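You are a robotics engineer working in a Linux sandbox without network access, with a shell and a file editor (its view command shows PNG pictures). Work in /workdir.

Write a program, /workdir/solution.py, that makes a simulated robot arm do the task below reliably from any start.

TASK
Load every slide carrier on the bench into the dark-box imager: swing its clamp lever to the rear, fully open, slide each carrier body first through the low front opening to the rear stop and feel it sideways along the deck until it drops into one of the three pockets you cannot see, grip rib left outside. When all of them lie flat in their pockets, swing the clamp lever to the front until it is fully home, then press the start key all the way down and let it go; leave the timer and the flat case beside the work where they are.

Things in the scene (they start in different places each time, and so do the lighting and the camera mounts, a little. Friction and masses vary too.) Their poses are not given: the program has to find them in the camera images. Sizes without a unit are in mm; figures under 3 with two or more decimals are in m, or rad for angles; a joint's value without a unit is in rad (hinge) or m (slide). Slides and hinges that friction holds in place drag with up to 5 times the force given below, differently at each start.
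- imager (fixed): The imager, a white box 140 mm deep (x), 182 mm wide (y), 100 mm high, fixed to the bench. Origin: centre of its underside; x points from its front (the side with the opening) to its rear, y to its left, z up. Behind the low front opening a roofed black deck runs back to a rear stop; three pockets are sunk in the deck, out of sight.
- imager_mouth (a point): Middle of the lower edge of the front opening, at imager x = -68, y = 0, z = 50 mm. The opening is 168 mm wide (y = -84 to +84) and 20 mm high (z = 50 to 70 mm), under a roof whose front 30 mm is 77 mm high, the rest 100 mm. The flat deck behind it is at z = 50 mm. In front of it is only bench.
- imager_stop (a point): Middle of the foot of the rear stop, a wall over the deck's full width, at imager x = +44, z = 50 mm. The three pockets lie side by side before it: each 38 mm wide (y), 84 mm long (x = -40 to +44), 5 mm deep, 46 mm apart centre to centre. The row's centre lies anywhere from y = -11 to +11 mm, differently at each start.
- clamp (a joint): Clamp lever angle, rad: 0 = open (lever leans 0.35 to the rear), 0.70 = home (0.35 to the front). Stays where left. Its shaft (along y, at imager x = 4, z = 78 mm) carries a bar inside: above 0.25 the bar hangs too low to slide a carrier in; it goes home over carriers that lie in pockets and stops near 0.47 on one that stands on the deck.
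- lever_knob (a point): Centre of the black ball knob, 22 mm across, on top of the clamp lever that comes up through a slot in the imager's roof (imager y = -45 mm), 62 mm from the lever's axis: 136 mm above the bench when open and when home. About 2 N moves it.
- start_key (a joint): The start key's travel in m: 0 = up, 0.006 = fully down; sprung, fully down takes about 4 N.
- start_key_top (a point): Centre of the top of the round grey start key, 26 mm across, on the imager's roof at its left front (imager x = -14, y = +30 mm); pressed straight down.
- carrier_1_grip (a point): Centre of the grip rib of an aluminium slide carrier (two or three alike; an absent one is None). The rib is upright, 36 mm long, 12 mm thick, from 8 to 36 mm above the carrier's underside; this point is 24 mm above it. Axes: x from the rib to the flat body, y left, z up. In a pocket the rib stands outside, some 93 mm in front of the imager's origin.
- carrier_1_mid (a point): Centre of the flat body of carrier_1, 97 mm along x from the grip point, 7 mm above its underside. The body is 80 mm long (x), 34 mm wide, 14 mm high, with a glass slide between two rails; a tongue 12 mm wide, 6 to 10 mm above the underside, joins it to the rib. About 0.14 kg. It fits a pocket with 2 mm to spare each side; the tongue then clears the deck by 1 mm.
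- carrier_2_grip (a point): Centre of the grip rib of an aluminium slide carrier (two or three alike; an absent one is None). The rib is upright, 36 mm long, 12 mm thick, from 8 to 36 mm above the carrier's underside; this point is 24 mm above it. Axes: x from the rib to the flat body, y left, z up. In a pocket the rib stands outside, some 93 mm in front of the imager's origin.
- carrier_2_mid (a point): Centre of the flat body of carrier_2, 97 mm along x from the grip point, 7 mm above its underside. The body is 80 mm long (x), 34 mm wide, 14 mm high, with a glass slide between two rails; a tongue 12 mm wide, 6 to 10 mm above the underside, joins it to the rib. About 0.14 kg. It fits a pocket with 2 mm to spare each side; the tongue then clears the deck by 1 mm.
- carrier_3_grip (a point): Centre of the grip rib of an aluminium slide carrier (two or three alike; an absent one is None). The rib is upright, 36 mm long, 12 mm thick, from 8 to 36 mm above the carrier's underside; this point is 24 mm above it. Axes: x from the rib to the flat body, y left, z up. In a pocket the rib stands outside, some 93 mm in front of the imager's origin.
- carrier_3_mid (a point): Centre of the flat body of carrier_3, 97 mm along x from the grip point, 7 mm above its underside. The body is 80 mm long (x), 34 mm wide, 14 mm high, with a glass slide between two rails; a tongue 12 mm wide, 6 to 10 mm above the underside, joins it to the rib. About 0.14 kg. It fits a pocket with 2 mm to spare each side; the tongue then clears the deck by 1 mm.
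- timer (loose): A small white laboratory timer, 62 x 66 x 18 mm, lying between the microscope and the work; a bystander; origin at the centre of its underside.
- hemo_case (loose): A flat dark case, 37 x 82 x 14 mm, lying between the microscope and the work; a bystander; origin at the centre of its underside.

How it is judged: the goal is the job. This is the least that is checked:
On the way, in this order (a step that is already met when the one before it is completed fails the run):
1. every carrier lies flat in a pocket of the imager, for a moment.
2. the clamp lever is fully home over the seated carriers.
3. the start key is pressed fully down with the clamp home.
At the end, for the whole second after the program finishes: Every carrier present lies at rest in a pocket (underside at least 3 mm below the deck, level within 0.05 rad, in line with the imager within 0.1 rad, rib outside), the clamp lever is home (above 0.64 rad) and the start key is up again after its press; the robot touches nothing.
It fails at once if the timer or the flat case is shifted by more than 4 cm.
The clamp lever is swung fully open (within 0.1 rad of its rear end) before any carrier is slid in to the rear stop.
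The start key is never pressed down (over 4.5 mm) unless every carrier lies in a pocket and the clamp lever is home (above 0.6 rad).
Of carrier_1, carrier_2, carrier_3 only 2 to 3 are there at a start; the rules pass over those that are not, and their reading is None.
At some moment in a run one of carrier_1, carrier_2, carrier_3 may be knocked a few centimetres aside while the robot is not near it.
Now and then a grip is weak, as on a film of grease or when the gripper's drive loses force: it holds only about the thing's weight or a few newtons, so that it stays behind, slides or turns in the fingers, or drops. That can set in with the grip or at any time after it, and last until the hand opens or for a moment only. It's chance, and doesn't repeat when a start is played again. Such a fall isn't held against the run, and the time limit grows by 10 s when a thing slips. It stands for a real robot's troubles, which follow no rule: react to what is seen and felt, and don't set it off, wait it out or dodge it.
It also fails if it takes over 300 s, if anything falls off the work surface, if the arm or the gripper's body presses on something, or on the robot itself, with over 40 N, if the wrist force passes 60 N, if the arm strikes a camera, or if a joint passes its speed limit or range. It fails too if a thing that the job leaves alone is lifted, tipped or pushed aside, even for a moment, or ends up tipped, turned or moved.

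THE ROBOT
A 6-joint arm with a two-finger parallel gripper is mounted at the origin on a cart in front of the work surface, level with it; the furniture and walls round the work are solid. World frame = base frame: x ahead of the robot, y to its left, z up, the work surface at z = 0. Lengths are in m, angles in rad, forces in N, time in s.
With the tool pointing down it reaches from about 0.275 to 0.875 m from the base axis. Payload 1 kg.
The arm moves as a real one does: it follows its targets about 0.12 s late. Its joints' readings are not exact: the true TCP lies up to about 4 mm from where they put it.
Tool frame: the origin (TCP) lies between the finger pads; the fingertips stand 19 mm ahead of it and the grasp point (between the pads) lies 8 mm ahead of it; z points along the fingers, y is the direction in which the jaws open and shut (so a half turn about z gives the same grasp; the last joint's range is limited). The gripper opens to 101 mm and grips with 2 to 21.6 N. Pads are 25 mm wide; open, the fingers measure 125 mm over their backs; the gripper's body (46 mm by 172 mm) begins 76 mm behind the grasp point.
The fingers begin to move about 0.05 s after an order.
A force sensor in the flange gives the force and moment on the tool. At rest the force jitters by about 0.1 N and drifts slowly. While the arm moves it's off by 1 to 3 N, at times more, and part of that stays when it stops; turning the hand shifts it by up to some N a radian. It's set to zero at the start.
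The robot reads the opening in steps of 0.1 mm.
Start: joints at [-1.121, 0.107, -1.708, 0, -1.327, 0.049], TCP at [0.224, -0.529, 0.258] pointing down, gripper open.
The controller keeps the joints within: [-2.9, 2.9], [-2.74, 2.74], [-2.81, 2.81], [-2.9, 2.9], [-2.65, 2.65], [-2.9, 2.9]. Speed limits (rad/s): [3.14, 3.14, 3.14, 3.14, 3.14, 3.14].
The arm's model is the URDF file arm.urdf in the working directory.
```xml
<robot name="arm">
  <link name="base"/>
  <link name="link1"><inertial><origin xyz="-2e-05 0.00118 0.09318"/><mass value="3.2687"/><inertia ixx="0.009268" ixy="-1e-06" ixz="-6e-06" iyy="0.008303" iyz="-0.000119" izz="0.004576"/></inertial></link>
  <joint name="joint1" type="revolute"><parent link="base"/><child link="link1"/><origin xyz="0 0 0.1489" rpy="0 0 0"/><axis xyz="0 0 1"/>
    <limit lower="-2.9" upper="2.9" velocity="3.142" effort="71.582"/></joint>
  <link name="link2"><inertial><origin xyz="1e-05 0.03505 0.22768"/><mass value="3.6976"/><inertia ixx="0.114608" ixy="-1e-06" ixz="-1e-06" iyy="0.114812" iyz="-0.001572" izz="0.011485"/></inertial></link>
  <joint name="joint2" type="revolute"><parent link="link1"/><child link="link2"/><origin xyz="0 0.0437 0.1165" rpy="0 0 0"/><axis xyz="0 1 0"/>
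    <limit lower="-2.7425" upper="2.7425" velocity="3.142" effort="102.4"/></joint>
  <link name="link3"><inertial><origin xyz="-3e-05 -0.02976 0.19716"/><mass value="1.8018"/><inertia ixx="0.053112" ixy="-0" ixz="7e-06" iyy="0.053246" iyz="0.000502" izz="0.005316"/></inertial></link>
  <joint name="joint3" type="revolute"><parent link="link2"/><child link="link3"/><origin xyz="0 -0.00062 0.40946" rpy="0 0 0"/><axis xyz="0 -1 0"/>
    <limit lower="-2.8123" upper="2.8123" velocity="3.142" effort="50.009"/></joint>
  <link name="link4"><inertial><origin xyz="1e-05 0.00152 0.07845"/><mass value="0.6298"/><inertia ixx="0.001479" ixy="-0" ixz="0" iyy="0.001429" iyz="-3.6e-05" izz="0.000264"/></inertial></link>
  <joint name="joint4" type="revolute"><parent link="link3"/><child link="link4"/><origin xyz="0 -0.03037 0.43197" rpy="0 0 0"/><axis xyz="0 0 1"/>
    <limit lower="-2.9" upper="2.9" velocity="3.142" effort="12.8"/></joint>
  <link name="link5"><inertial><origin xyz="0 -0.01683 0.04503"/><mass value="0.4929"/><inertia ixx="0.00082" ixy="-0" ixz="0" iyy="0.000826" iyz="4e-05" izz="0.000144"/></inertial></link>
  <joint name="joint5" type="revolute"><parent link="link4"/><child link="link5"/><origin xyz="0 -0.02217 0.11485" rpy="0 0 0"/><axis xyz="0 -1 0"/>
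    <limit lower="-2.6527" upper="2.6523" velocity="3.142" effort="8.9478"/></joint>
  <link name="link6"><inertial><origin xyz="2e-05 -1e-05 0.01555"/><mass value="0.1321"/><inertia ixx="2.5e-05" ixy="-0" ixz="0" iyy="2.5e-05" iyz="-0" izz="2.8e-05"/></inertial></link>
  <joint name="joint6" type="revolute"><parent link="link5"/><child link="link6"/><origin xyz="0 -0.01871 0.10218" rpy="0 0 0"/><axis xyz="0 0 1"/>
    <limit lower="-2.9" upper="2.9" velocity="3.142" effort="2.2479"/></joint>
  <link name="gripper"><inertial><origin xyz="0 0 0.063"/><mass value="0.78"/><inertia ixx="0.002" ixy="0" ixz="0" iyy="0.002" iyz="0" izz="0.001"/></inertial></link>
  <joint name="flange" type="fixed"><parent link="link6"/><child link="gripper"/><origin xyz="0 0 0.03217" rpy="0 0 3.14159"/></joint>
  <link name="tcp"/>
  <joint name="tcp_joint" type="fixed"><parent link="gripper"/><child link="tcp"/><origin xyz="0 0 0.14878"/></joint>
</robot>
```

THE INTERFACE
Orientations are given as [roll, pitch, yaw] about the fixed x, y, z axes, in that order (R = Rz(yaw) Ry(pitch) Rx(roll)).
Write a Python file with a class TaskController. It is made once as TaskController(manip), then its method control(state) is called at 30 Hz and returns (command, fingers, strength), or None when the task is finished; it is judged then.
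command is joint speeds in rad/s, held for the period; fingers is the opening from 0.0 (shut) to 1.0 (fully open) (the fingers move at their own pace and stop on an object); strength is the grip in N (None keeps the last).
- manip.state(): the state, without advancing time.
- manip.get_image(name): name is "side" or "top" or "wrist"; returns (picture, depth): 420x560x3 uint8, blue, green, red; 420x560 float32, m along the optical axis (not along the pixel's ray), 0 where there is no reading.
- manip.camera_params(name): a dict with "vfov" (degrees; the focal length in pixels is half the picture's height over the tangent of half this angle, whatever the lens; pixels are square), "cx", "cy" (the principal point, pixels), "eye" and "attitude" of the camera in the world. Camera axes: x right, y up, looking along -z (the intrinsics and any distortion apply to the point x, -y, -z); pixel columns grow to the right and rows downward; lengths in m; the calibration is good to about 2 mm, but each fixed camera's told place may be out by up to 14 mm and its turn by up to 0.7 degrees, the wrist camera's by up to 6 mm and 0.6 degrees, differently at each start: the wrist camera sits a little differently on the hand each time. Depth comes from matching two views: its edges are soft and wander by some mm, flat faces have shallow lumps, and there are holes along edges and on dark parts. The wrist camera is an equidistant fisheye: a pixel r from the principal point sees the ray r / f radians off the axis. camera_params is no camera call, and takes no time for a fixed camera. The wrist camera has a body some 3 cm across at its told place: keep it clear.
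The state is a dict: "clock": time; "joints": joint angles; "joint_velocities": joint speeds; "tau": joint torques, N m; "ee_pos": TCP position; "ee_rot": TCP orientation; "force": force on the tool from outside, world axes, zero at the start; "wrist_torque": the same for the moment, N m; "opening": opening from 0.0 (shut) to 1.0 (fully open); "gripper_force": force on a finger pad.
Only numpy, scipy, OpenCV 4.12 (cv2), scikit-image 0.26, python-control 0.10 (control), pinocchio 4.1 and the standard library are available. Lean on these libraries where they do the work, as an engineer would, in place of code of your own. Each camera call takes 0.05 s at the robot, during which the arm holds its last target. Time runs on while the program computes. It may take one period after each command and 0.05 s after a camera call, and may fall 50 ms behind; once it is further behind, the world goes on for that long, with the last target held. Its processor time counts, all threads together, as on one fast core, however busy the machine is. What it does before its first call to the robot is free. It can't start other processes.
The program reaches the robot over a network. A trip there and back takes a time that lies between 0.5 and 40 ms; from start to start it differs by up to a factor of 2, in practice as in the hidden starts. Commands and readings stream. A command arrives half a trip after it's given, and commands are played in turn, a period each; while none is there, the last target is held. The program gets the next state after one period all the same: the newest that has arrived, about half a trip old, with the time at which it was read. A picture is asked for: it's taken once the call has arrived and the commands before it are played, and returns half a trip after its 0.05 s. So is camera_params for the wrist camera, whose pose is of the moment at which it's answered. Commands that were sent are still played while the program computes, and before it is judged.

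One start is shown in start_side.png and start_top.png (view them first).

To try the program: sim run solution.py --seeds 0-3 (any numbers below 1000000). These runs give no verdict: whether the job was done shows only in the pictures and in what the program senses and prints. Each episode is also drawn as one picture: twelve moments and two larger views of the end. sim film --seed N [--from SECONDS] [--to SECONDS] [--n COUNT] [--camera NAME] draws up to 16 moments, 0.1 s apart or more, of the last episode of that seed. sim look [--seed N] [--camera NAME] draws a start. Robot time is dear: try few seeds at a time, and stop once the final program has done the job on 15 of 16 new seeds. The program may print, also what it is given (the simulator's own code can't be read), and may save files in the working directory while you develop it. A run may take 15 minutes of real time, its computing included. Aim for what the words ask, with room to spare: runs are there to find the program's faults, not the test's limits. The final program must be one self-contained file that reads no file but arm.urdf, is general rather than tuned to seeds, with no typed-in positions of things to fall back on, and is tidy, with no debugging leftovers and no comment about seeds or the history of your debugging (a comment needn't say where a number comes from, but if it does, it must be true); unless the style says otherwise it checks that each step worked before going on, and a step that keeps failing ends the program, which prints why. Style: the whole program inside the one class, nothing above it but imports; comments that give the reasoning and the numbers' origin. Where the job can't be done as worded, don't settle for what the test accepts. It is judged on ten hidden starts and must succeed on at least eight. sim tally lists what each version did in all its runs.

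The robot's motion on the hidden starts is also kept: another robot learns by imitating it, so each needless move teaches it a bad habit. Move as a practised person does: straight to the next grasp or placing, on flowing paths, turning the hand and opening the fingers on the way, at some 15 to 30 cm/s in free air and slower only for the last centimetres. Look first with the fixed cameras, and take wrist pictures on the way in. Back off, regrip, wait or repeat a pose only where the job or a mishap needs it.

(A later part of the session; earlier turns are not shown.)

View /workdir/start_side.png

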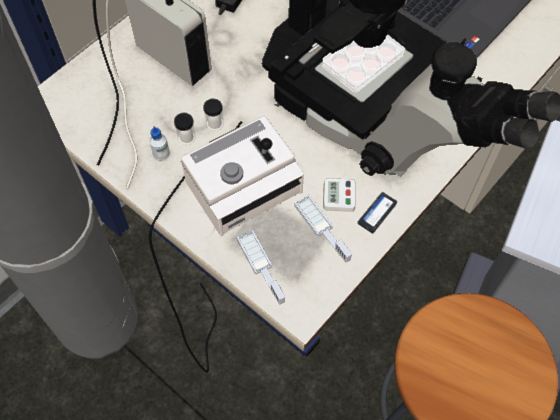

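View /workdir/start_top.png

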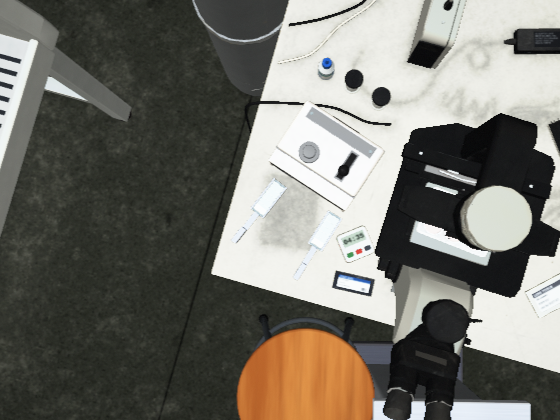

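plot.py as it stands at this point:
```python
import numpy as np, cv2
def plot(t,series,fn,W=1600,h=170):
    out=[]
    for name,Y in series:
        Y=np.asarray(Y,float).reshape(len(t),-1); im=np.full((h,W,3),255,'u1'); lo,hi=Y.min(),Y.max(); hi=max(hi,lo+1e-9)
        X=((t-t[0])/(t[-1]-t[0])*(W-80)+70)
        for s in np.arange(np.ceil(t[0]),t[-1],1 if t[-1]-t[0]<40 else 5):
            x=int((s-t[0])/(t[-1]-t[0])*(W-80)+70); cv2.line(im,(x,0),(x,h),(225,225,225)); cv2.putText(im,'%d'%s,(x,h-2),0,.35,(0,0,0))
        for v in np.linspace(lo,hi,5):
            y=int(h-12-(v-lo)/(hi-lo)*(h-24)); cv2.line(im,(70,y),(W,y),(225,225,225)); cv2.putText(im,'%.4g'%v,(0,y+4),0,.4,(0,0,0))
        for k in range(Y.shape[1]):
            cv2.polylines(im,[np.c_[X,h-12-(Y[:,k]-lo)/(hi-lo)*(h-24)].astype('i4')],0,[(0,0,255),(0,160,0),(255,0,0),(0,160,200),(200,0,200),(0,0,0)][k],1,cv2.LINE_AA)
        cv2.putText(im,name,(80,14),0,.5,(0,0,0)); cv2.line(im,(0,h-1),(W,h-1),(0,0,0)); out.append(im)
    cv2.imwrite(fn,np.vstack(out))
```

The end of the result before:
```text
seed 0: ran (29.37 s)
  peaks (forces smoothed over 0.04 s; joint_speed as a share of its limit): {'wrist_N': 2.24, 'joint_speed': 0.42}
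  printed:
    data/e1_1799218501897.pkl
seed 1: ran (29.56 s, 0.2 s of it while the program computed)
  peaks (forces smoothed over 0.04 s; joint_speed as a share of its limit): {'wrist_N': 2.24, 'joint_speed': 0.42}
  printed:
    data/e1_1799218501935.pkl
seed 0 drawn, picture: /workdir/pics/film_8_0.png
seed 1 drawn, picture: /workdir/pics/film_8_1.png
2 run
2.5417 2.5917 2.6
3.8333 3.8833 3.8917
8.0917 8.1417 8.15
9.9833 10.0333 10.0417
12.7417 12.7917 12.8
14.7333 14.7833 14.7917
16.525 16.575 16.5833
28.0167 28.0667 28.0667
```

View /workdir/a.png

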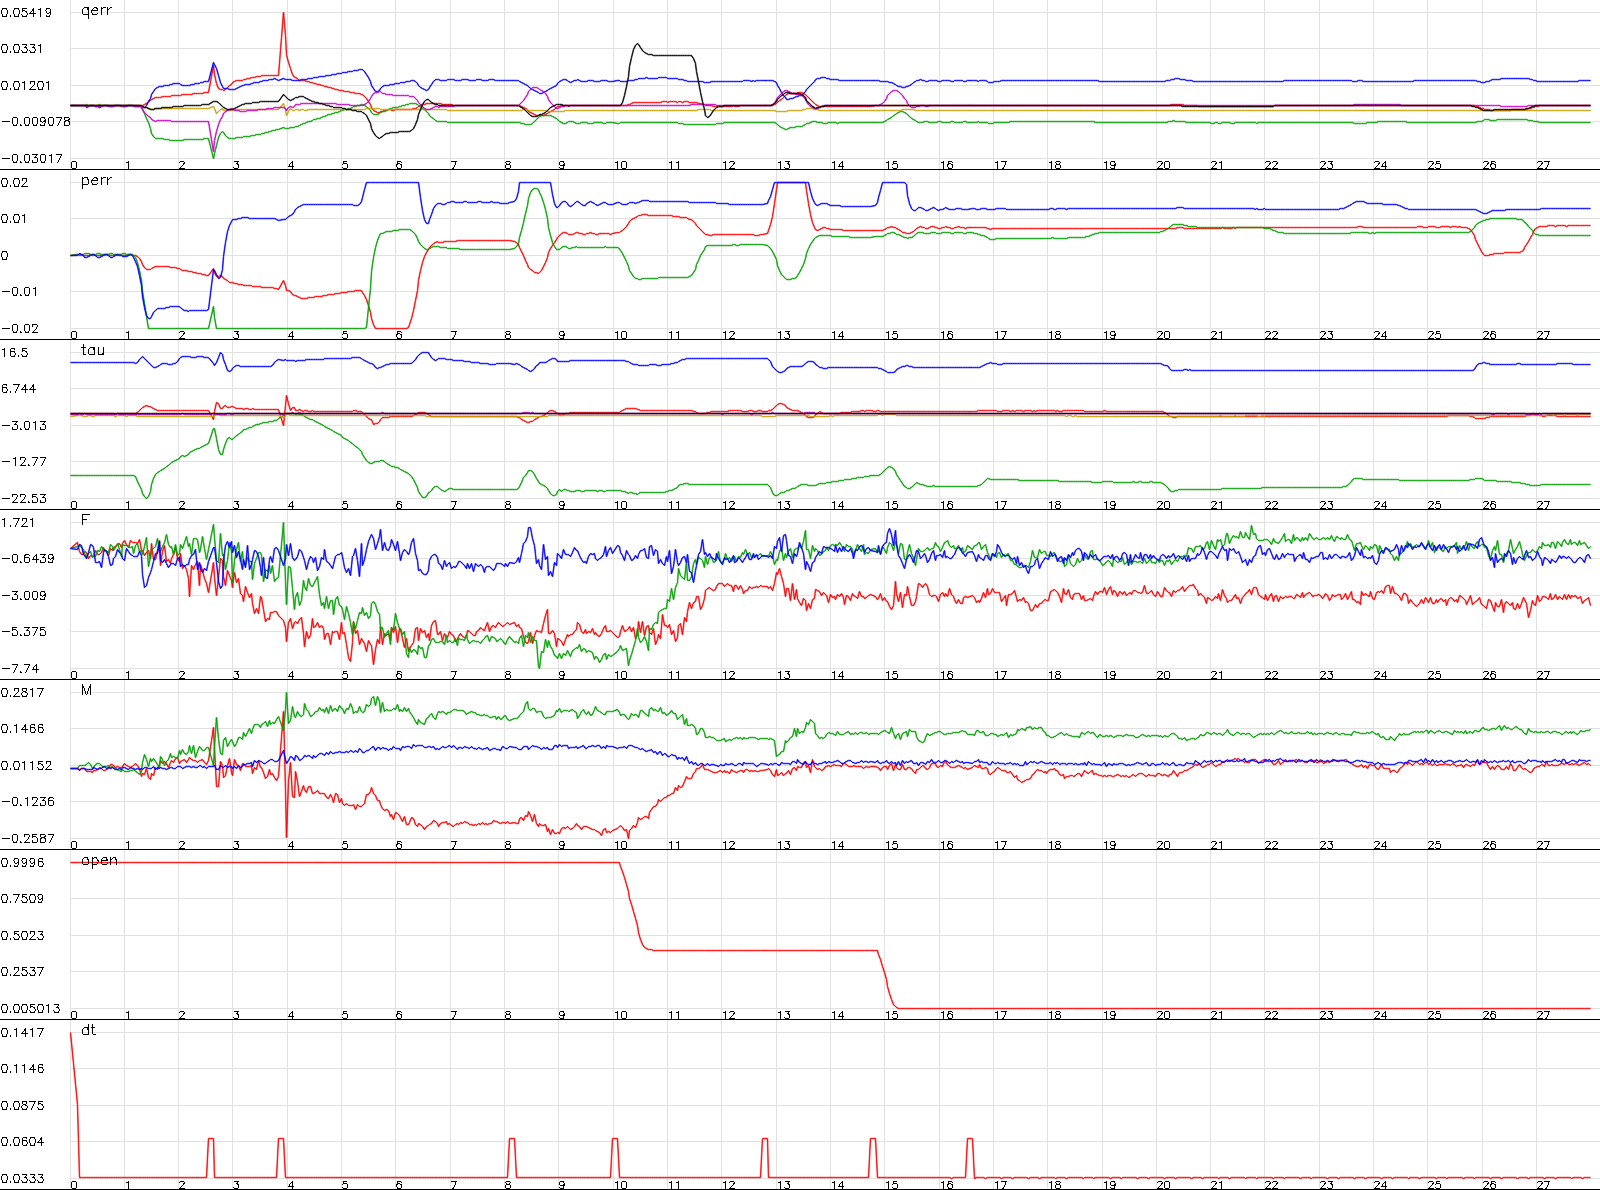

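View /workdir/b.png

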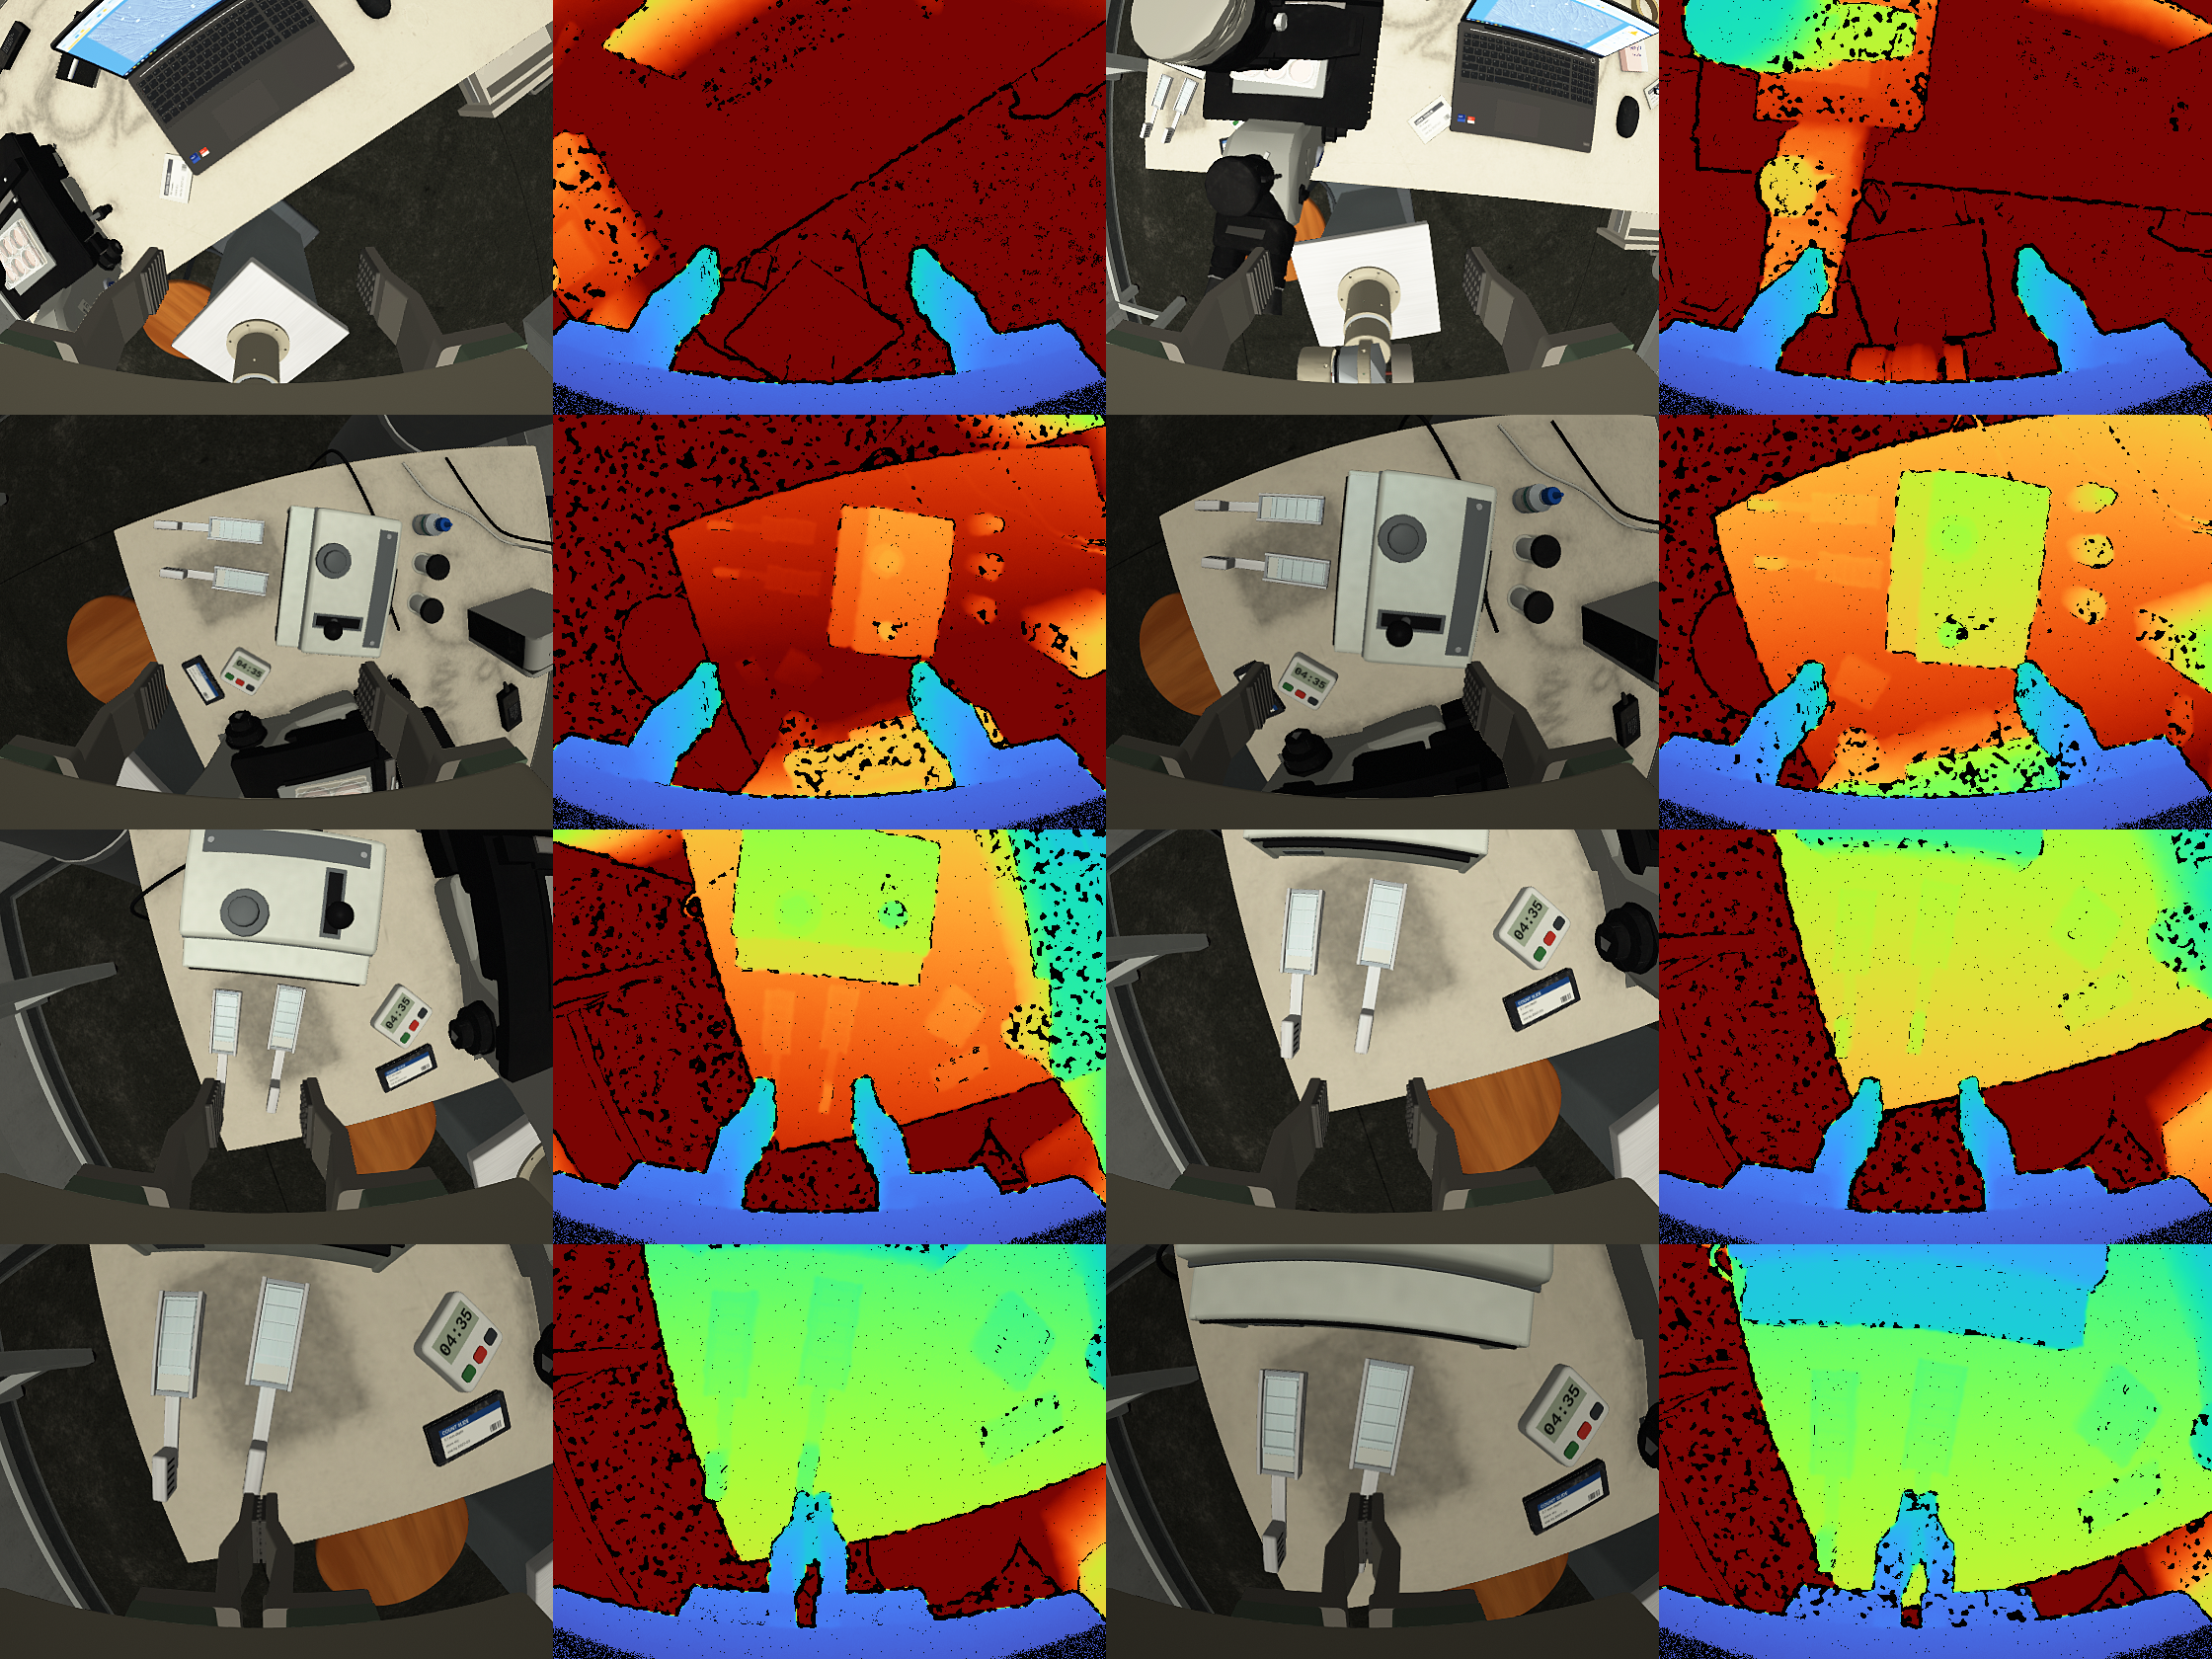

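```bash
cd /workdir; cat > v4.py <<'E'
import pickle,glob,sys
from plot import *
from scipy.spatial.transform import Rotation as Rot
np.set_printoptions(precision=4,suppress=True,linewidth=150)
def wcloud(dep,p):
    f=210/np.tan(np.radians(p['vfov'])/2)
    v,u=np.mgrid[:420,:560]
    x=(u-p['cx'])/f;y=(v-p['cy'])/f;r=np.hypot(x,y)+1e-9;k=np.tan(r)/r
    P=np.stack([x*k*dep,-y*k*dep,-dep],-1)
    return P@Rot.from_euler('xyz',p['attitude']).as_matrix().T+p['eye']
if __name__=='__main__':
 rows=[]
 for fn in sorted(glob.glob('data/e1_*')):
  log,pics=pickle.load(open(fn,'rb'))
  G=lambda k:np.array([l[k] for l in log])
  t=G('clock');nom=np.array([-1.121, 0.107, -1.708, 0, -1.327, 0.049])
  E=G('joints')-(np.roll(G('qc'),4,0)-G('qc')[0]+nom)
  for T in (.9,7.9,9.9,12.6,14.6,16.4,19,22,24,25.5,27.9): print(T,E[np.searchsorted(t,T)]*1000)
  k=t>16
  plot(t[k],[('qerr',E[k]),('perr',(G('ee_pos')-np.roll(G('ref')[:,:3],4,0))[k]),('tau',G('tau')[k]-G('tau')[k][0]),('F',G('force')[k]),('M',G('wrist_torque')[k])],'a.png')
  r=[]
  for p in pics[4:]:
    R=Rot.from_euler('xyz',p['c']['ee_rot']);print(R.inv().apply(p['p']['eye']-p['c']['ee_pos']),(R.inv()*Rot.from_euler('xyz',p['p']['attitude'])).as_euler('xyz'))
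    d=p['im'][1];P=wcloud(d,p['p']);z=cv2.applyColorMap(np.clip((P[...,2]+.015)/.06*255,0,255).astype('u1'),cv2.COLORMAP_TURBO);z[d==0]=0
    r.append(z)
  rows+=[np.hstack(r[:3]),np.hstack(r[3:])]
 cv2.imwrite('b.png',np.vstack(rows))
E
python3 v4.py
```

View /workdir/a.png

View /workdir/b.png

```text
0.9 [  0.0526   9.3369 -13.9638   2.6955  -0.309   -0.0037]
7.9 [-0.0331 -0.3447  0.5751 -0.0292 -0.2114  0.0155]
9.9 [ 0.0369 -0.2883  0.2018  0.0359 -0.1462 -0.0537]
12.6 [ 0.0142 -0.21    0.3887  0.0764 -0.1918  0.0036]
14.6 [-0.3454 -0.5991  0.4378 -0.1816 -0.1123  0.0498]
16.4 [ 0.0194 -0.105   0.5144  0.0626 -0.1426  0.0721]
19 [-0.0399 -0.1976  0.3387 -0.0135 -0.1844 -0.0448]
22 [ 0.1054 -0.1349  0.5387 -0.0191 -0.2228  0.1153]
24 [ 0.0061 -0.5446  0.3876 -0.0436 -0.3726  0.0007]
25.5 [-0.0438 -0.2601  0.4751 -0.0448 -0.181   0.0089]
27.9 [ 0.006  -0.2367  0.4701 -0.0371 -0.2577 -0.0375]
[ 0.0755  0.0075 -0.1281] [2.852  0.0012 1.5699]
[ 0.0755  0.0075 -0.128 ] [2.8519 0.0011 1.5699]
[ 0.0755  0.0075 -0.1281] [2.852  0.0012 1.5699]
[ 0.0755  0.0076 -0.1281] [2.852  0.0012 1.5699]
[ 0.0755  0.0076 -0.1281] [2.852  0.0012 1.5699]
[ 0.0755  0.0075 -0.1281] [2.852  0.0012 1.5699]
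0.9 [  0.022    9.3008 -13.9334   2.7146  -0.2967   0.0074]
7.9 [-0.0719 -0.3769  0.7387 -0.0226 -0.2309  0.0009]
9.9 [ 0.0362 -0.3087  0.25    0.0593 -0.1378 -0.033 ]
12.6 [ 0.0161 -0.1942  0.4036  0.1095 -0.2082  0.0007]
14.6 [-0.3427 -0.5926  0.425  -0.1767 -0.1789  0.0367]
16.4 [ 0.0306 -0.1254  0.4938  0.0493 -0.0969  0.0257]
19 [-0.026  -0.2247  0.326   0.0627 -0.196  -0.0412]
22 [ 0.0922 -0.1165  0.5645 -0.026  -0.2366  0.1263]
24 [ 0.0314 -0.5261  0.4057 -0.0101 -0.3485 -0.0203]
25.5 [-0.0619 -0.2376  0.4647 -0.0338 -0.1839  0.0079]
27.9 [ 0.0385 -0.2229  0.5022 -0.024  -0.2439 -0.024 ]
[ 0.0755  0.0075 -0.1281] [2.852  0.0011 1.5699]
[ 0.0755  0.0075 -0.128 ] [2.8519 0.0011 1.5699]
[ 0.0754  0.0075 -0.1281] [2.852  0.0012 1.5699]
[ 0.0755  0.0075 -0.1281] [2.852  0.0012 1.5699]
[ 0.0755  0.0075 -0.1281] [2.852  0.0012 1.5699]
[ 0.0755  0.0075 -0.1281] [2.852  0.0012 1.5699]
```

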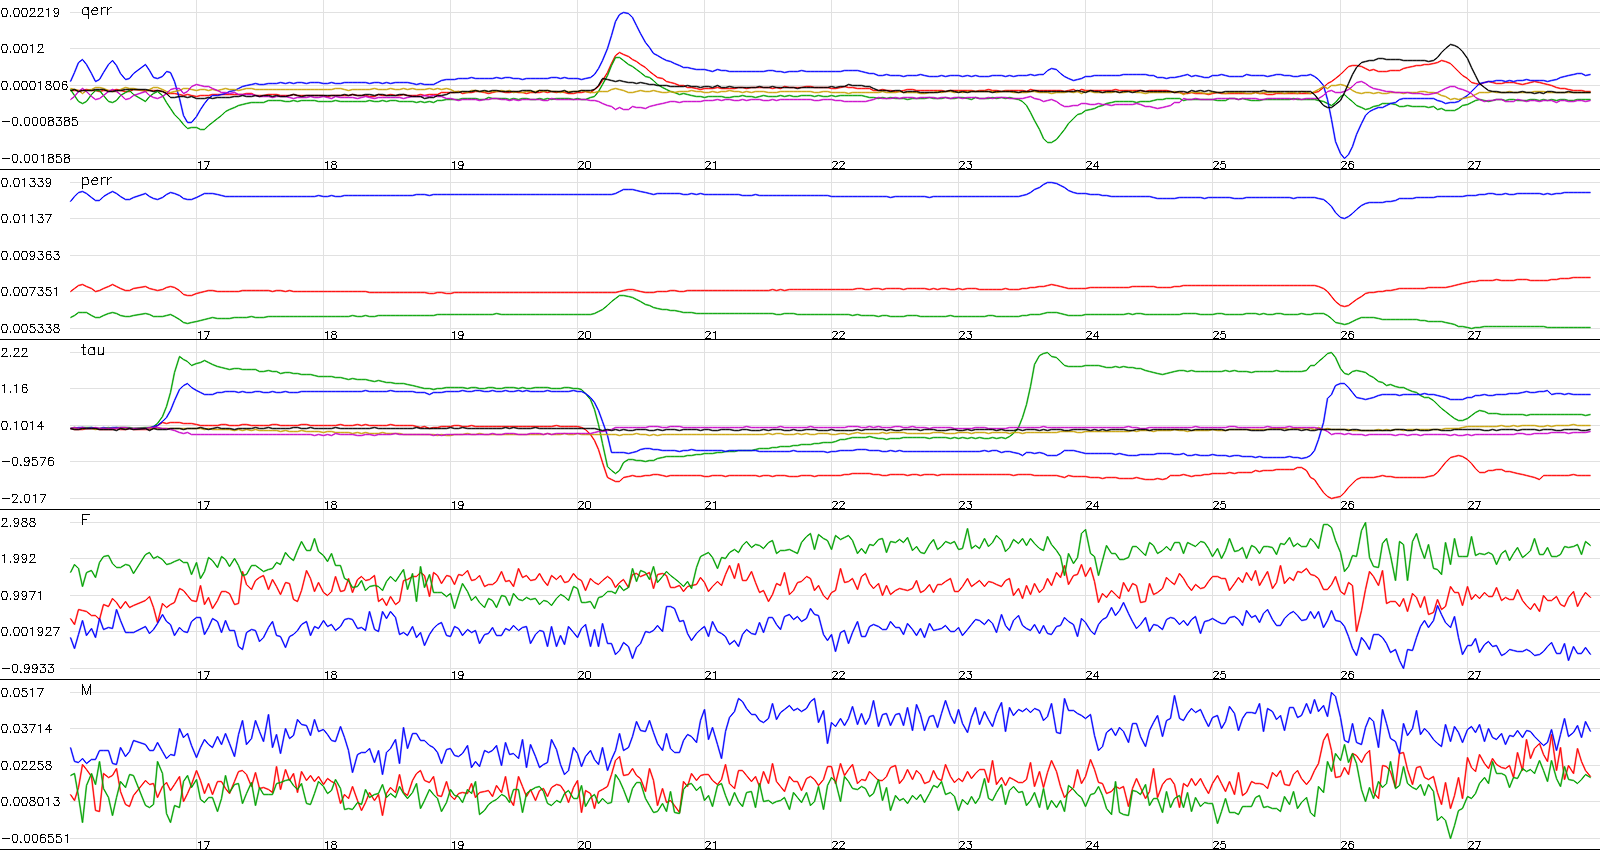

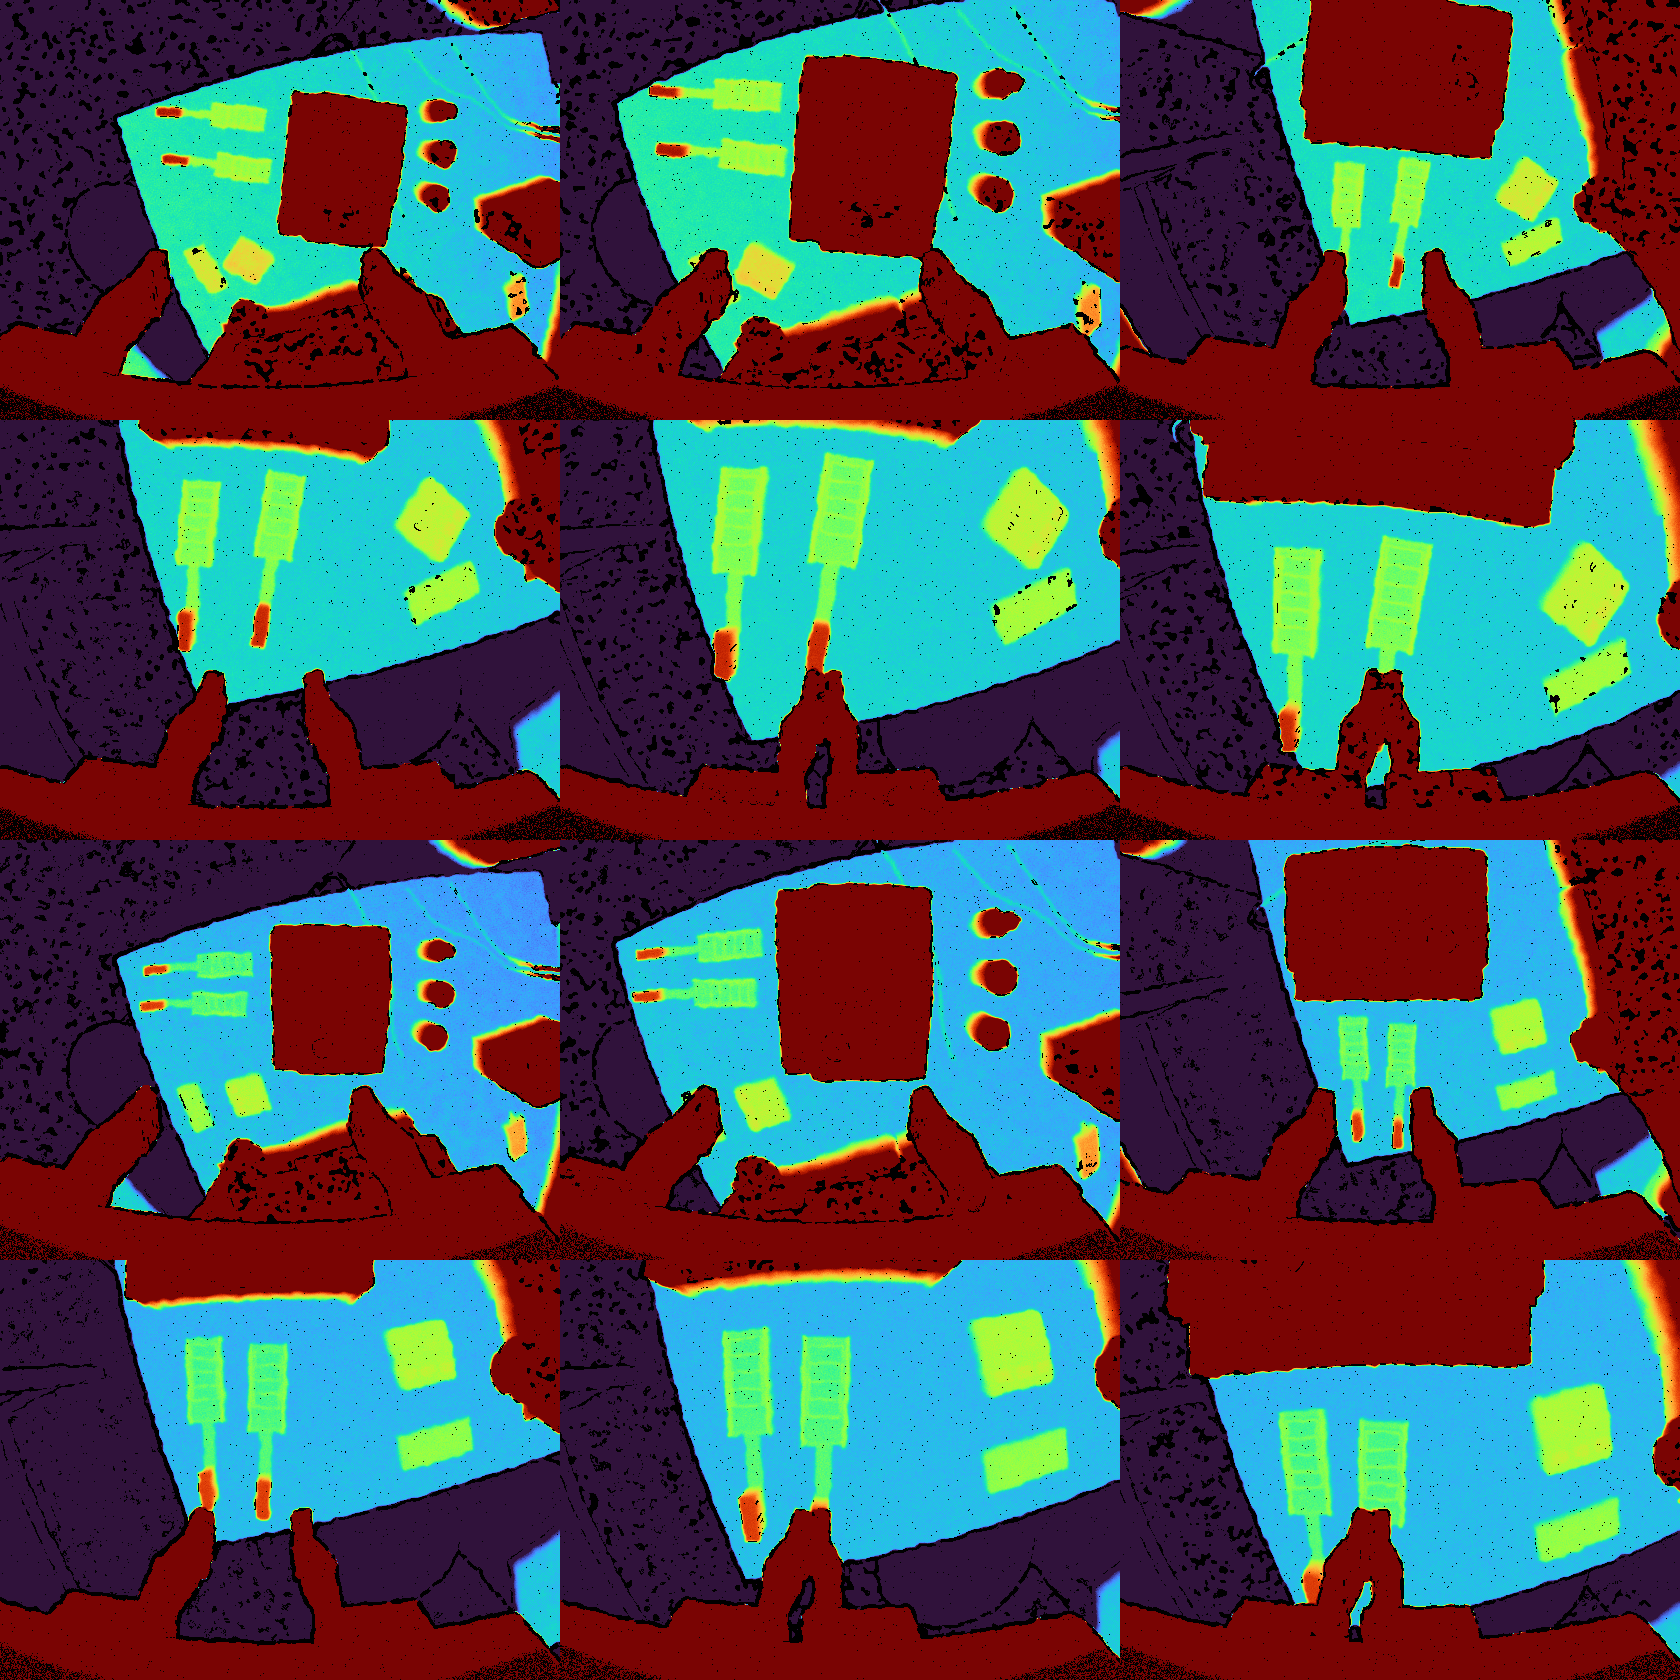

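```bash
cd /workdir; cat > v5.py <<'E'
from v4 import *
rows=[]
for fn in sorted(glob.glob('data/g_*')):
    d=pickle.load(open(fn,'rb'));(im,dep),p=d['wrist'];st=d['state']
    P=wcloud(dep,p)[(dep>0)&(dep<.2)]
    R=Rot.from_euler('xyz',p['attitude'])*Rot.from_euler('xyz',[2.852,.0012,1.5699]).inv()
    P=R.inv().apply(P-p['eye'])+[.0755,.0075,-.1281]
    P*=1000
    A=np.full((450,1900,3),255,'u1')
    for (i,j,ox,oy,m) in ((1,2,420,330,P[:,0]<40),(0,2,1000,330,(P[:,1]>0)&(P[:,1]<70)),(0,2,1300,330,(P[:,1]<0)&(P[:,1]>-70)),(1,0,1650,200,(P[:,2]>-5))):
        Q=P[m];u=(Q[:,i]*3.5+ox).astype(int).clip(0,1899);v=(Q[:,j]*3.5+oy).astype(int).clip(0,449)
        for g in range(-100,101,10):
            if abs(g)<=30 or i==1 and abs(g)<=60: cv2.line(A,(int(ox+g*3.5),0),(int(ox+g*3.5),449),(220,220,220) if g else (0,200,0))
            cv2.line(A,(ox-100,int(oy+g*3.5)),(ox+100,int(oy+g*3.5)),(220,220,220) if g else (0,200,0))
        A[v,u]=cv2.applyColorMap(np.clip((Q[:,3-i-j]+20)*6,0,255).astype('u1'),cv2.COLORMAP_TURBO)[:,0]
    rows.append(A)
cv2.imwrite('a.png',np.vstack(rows[:3]))
rows=[]
for fn in sorted(glob.glob('data/e1_*')):
  log,pics=pickle.load(open(fn,'rb'));r=[]
  for p in (pics[5],pics[6],pics[9]):
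    dep=p['im'][1];P=wcloud(dep,p['p']);m=(dep>0)&(abs(P[...,2])<.007)&(np.hypot(P[...,0]-.55,P[...,1]-.3)<.25)
    for _ in range(4):
        Q=P[m];c=np.linalg.lstsq(np.c_[Q[:,:2]-[.55,.3],np.ones(len(Q))],Q[:,2],rcond=None)[0];h=P[...,2]-(P[...,:2]-[.55,.3])@c[:2]-c[2];m&=abs(h)<.003
    print(c,h[m].std(),[np.median(h[(abs(h-z)<.004)&(dep>0)]) for z in (.014,.036,.077,.1)])
    ok=(dep>0)&(h<.16)&(h>-.02);o=np.argsort(h[ok]);Q=P[ok][o];hh=h[ok][o]
    uv=(Rot.from_euler('z',.55).apply(Q-[.6,.3,0])[:,:2]*1600+[350,250]).astype(int);k=(uv>=0).all(1)&(uv[:,0]<650)&(uv[:,1]<500)
    A=np.zeros((500,650,3),'u1');A[499-uv[k,1],uv[k,0]]=cv2.applyColorMap(((hh[k]*1000%50)*5).astype('u1'),cv2.COLORMAP_TURBO)[:,0];r.append(cv2.dilate(A,np.ones((2,2))))
  rows.append(np.hstack(r))
cv2.imwrite('b.png',np.vstack(rows))
E
python3 v5.py
```

View /workdir/a.png

View /workdir/b.png

```text
[-0.0092  0.0023  0.0047] 0.0008323945483689494 [np.float64(0.0128878780220573), np.float64(0.03567258549766458), np.float64(0.07636684291802741), np.float64(0.09917479465383684)]
[-0.0014  0.0074  0.0035] 0.0008867079795216052 [np.float64(0.0131509714107816), np.float64(0.03571504856743133), np.float64(0.07632203414326699), np.float64(0.09917948769654757)]
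[-0.0013  0.007   0.0022] 0.0007471142192789023 [np.float64(0.013256923451714408), np.float64(0.03527887841408933), np.float64(0.07625801322213385), np.float64(0.09821243445848954)]
[-0.0051 -0.0007  0.0004] 0.0009038882166497417 [np.float64(0.012960329738019609), np.float64(0.03582780739200873), np.float64(0.07687056645583724), np.float64(0.09995945381477452)]
[-0.0048  0.0026 -0.    ] 0.0009008479907608986 [np.float64(0.013254326581632652), np.float64(0.035644438889344494), np.float64(0.07685865097751045), np.float64(0.09991443911832247)]
[-0.0049  0.002  -0.0003] 0.0007440842058514475 [np.float64(0.013483866479843419), np.float64(0.035831153050334), np.float64(0.07683306045300078), np.float64(0.09945038724354607)]
```

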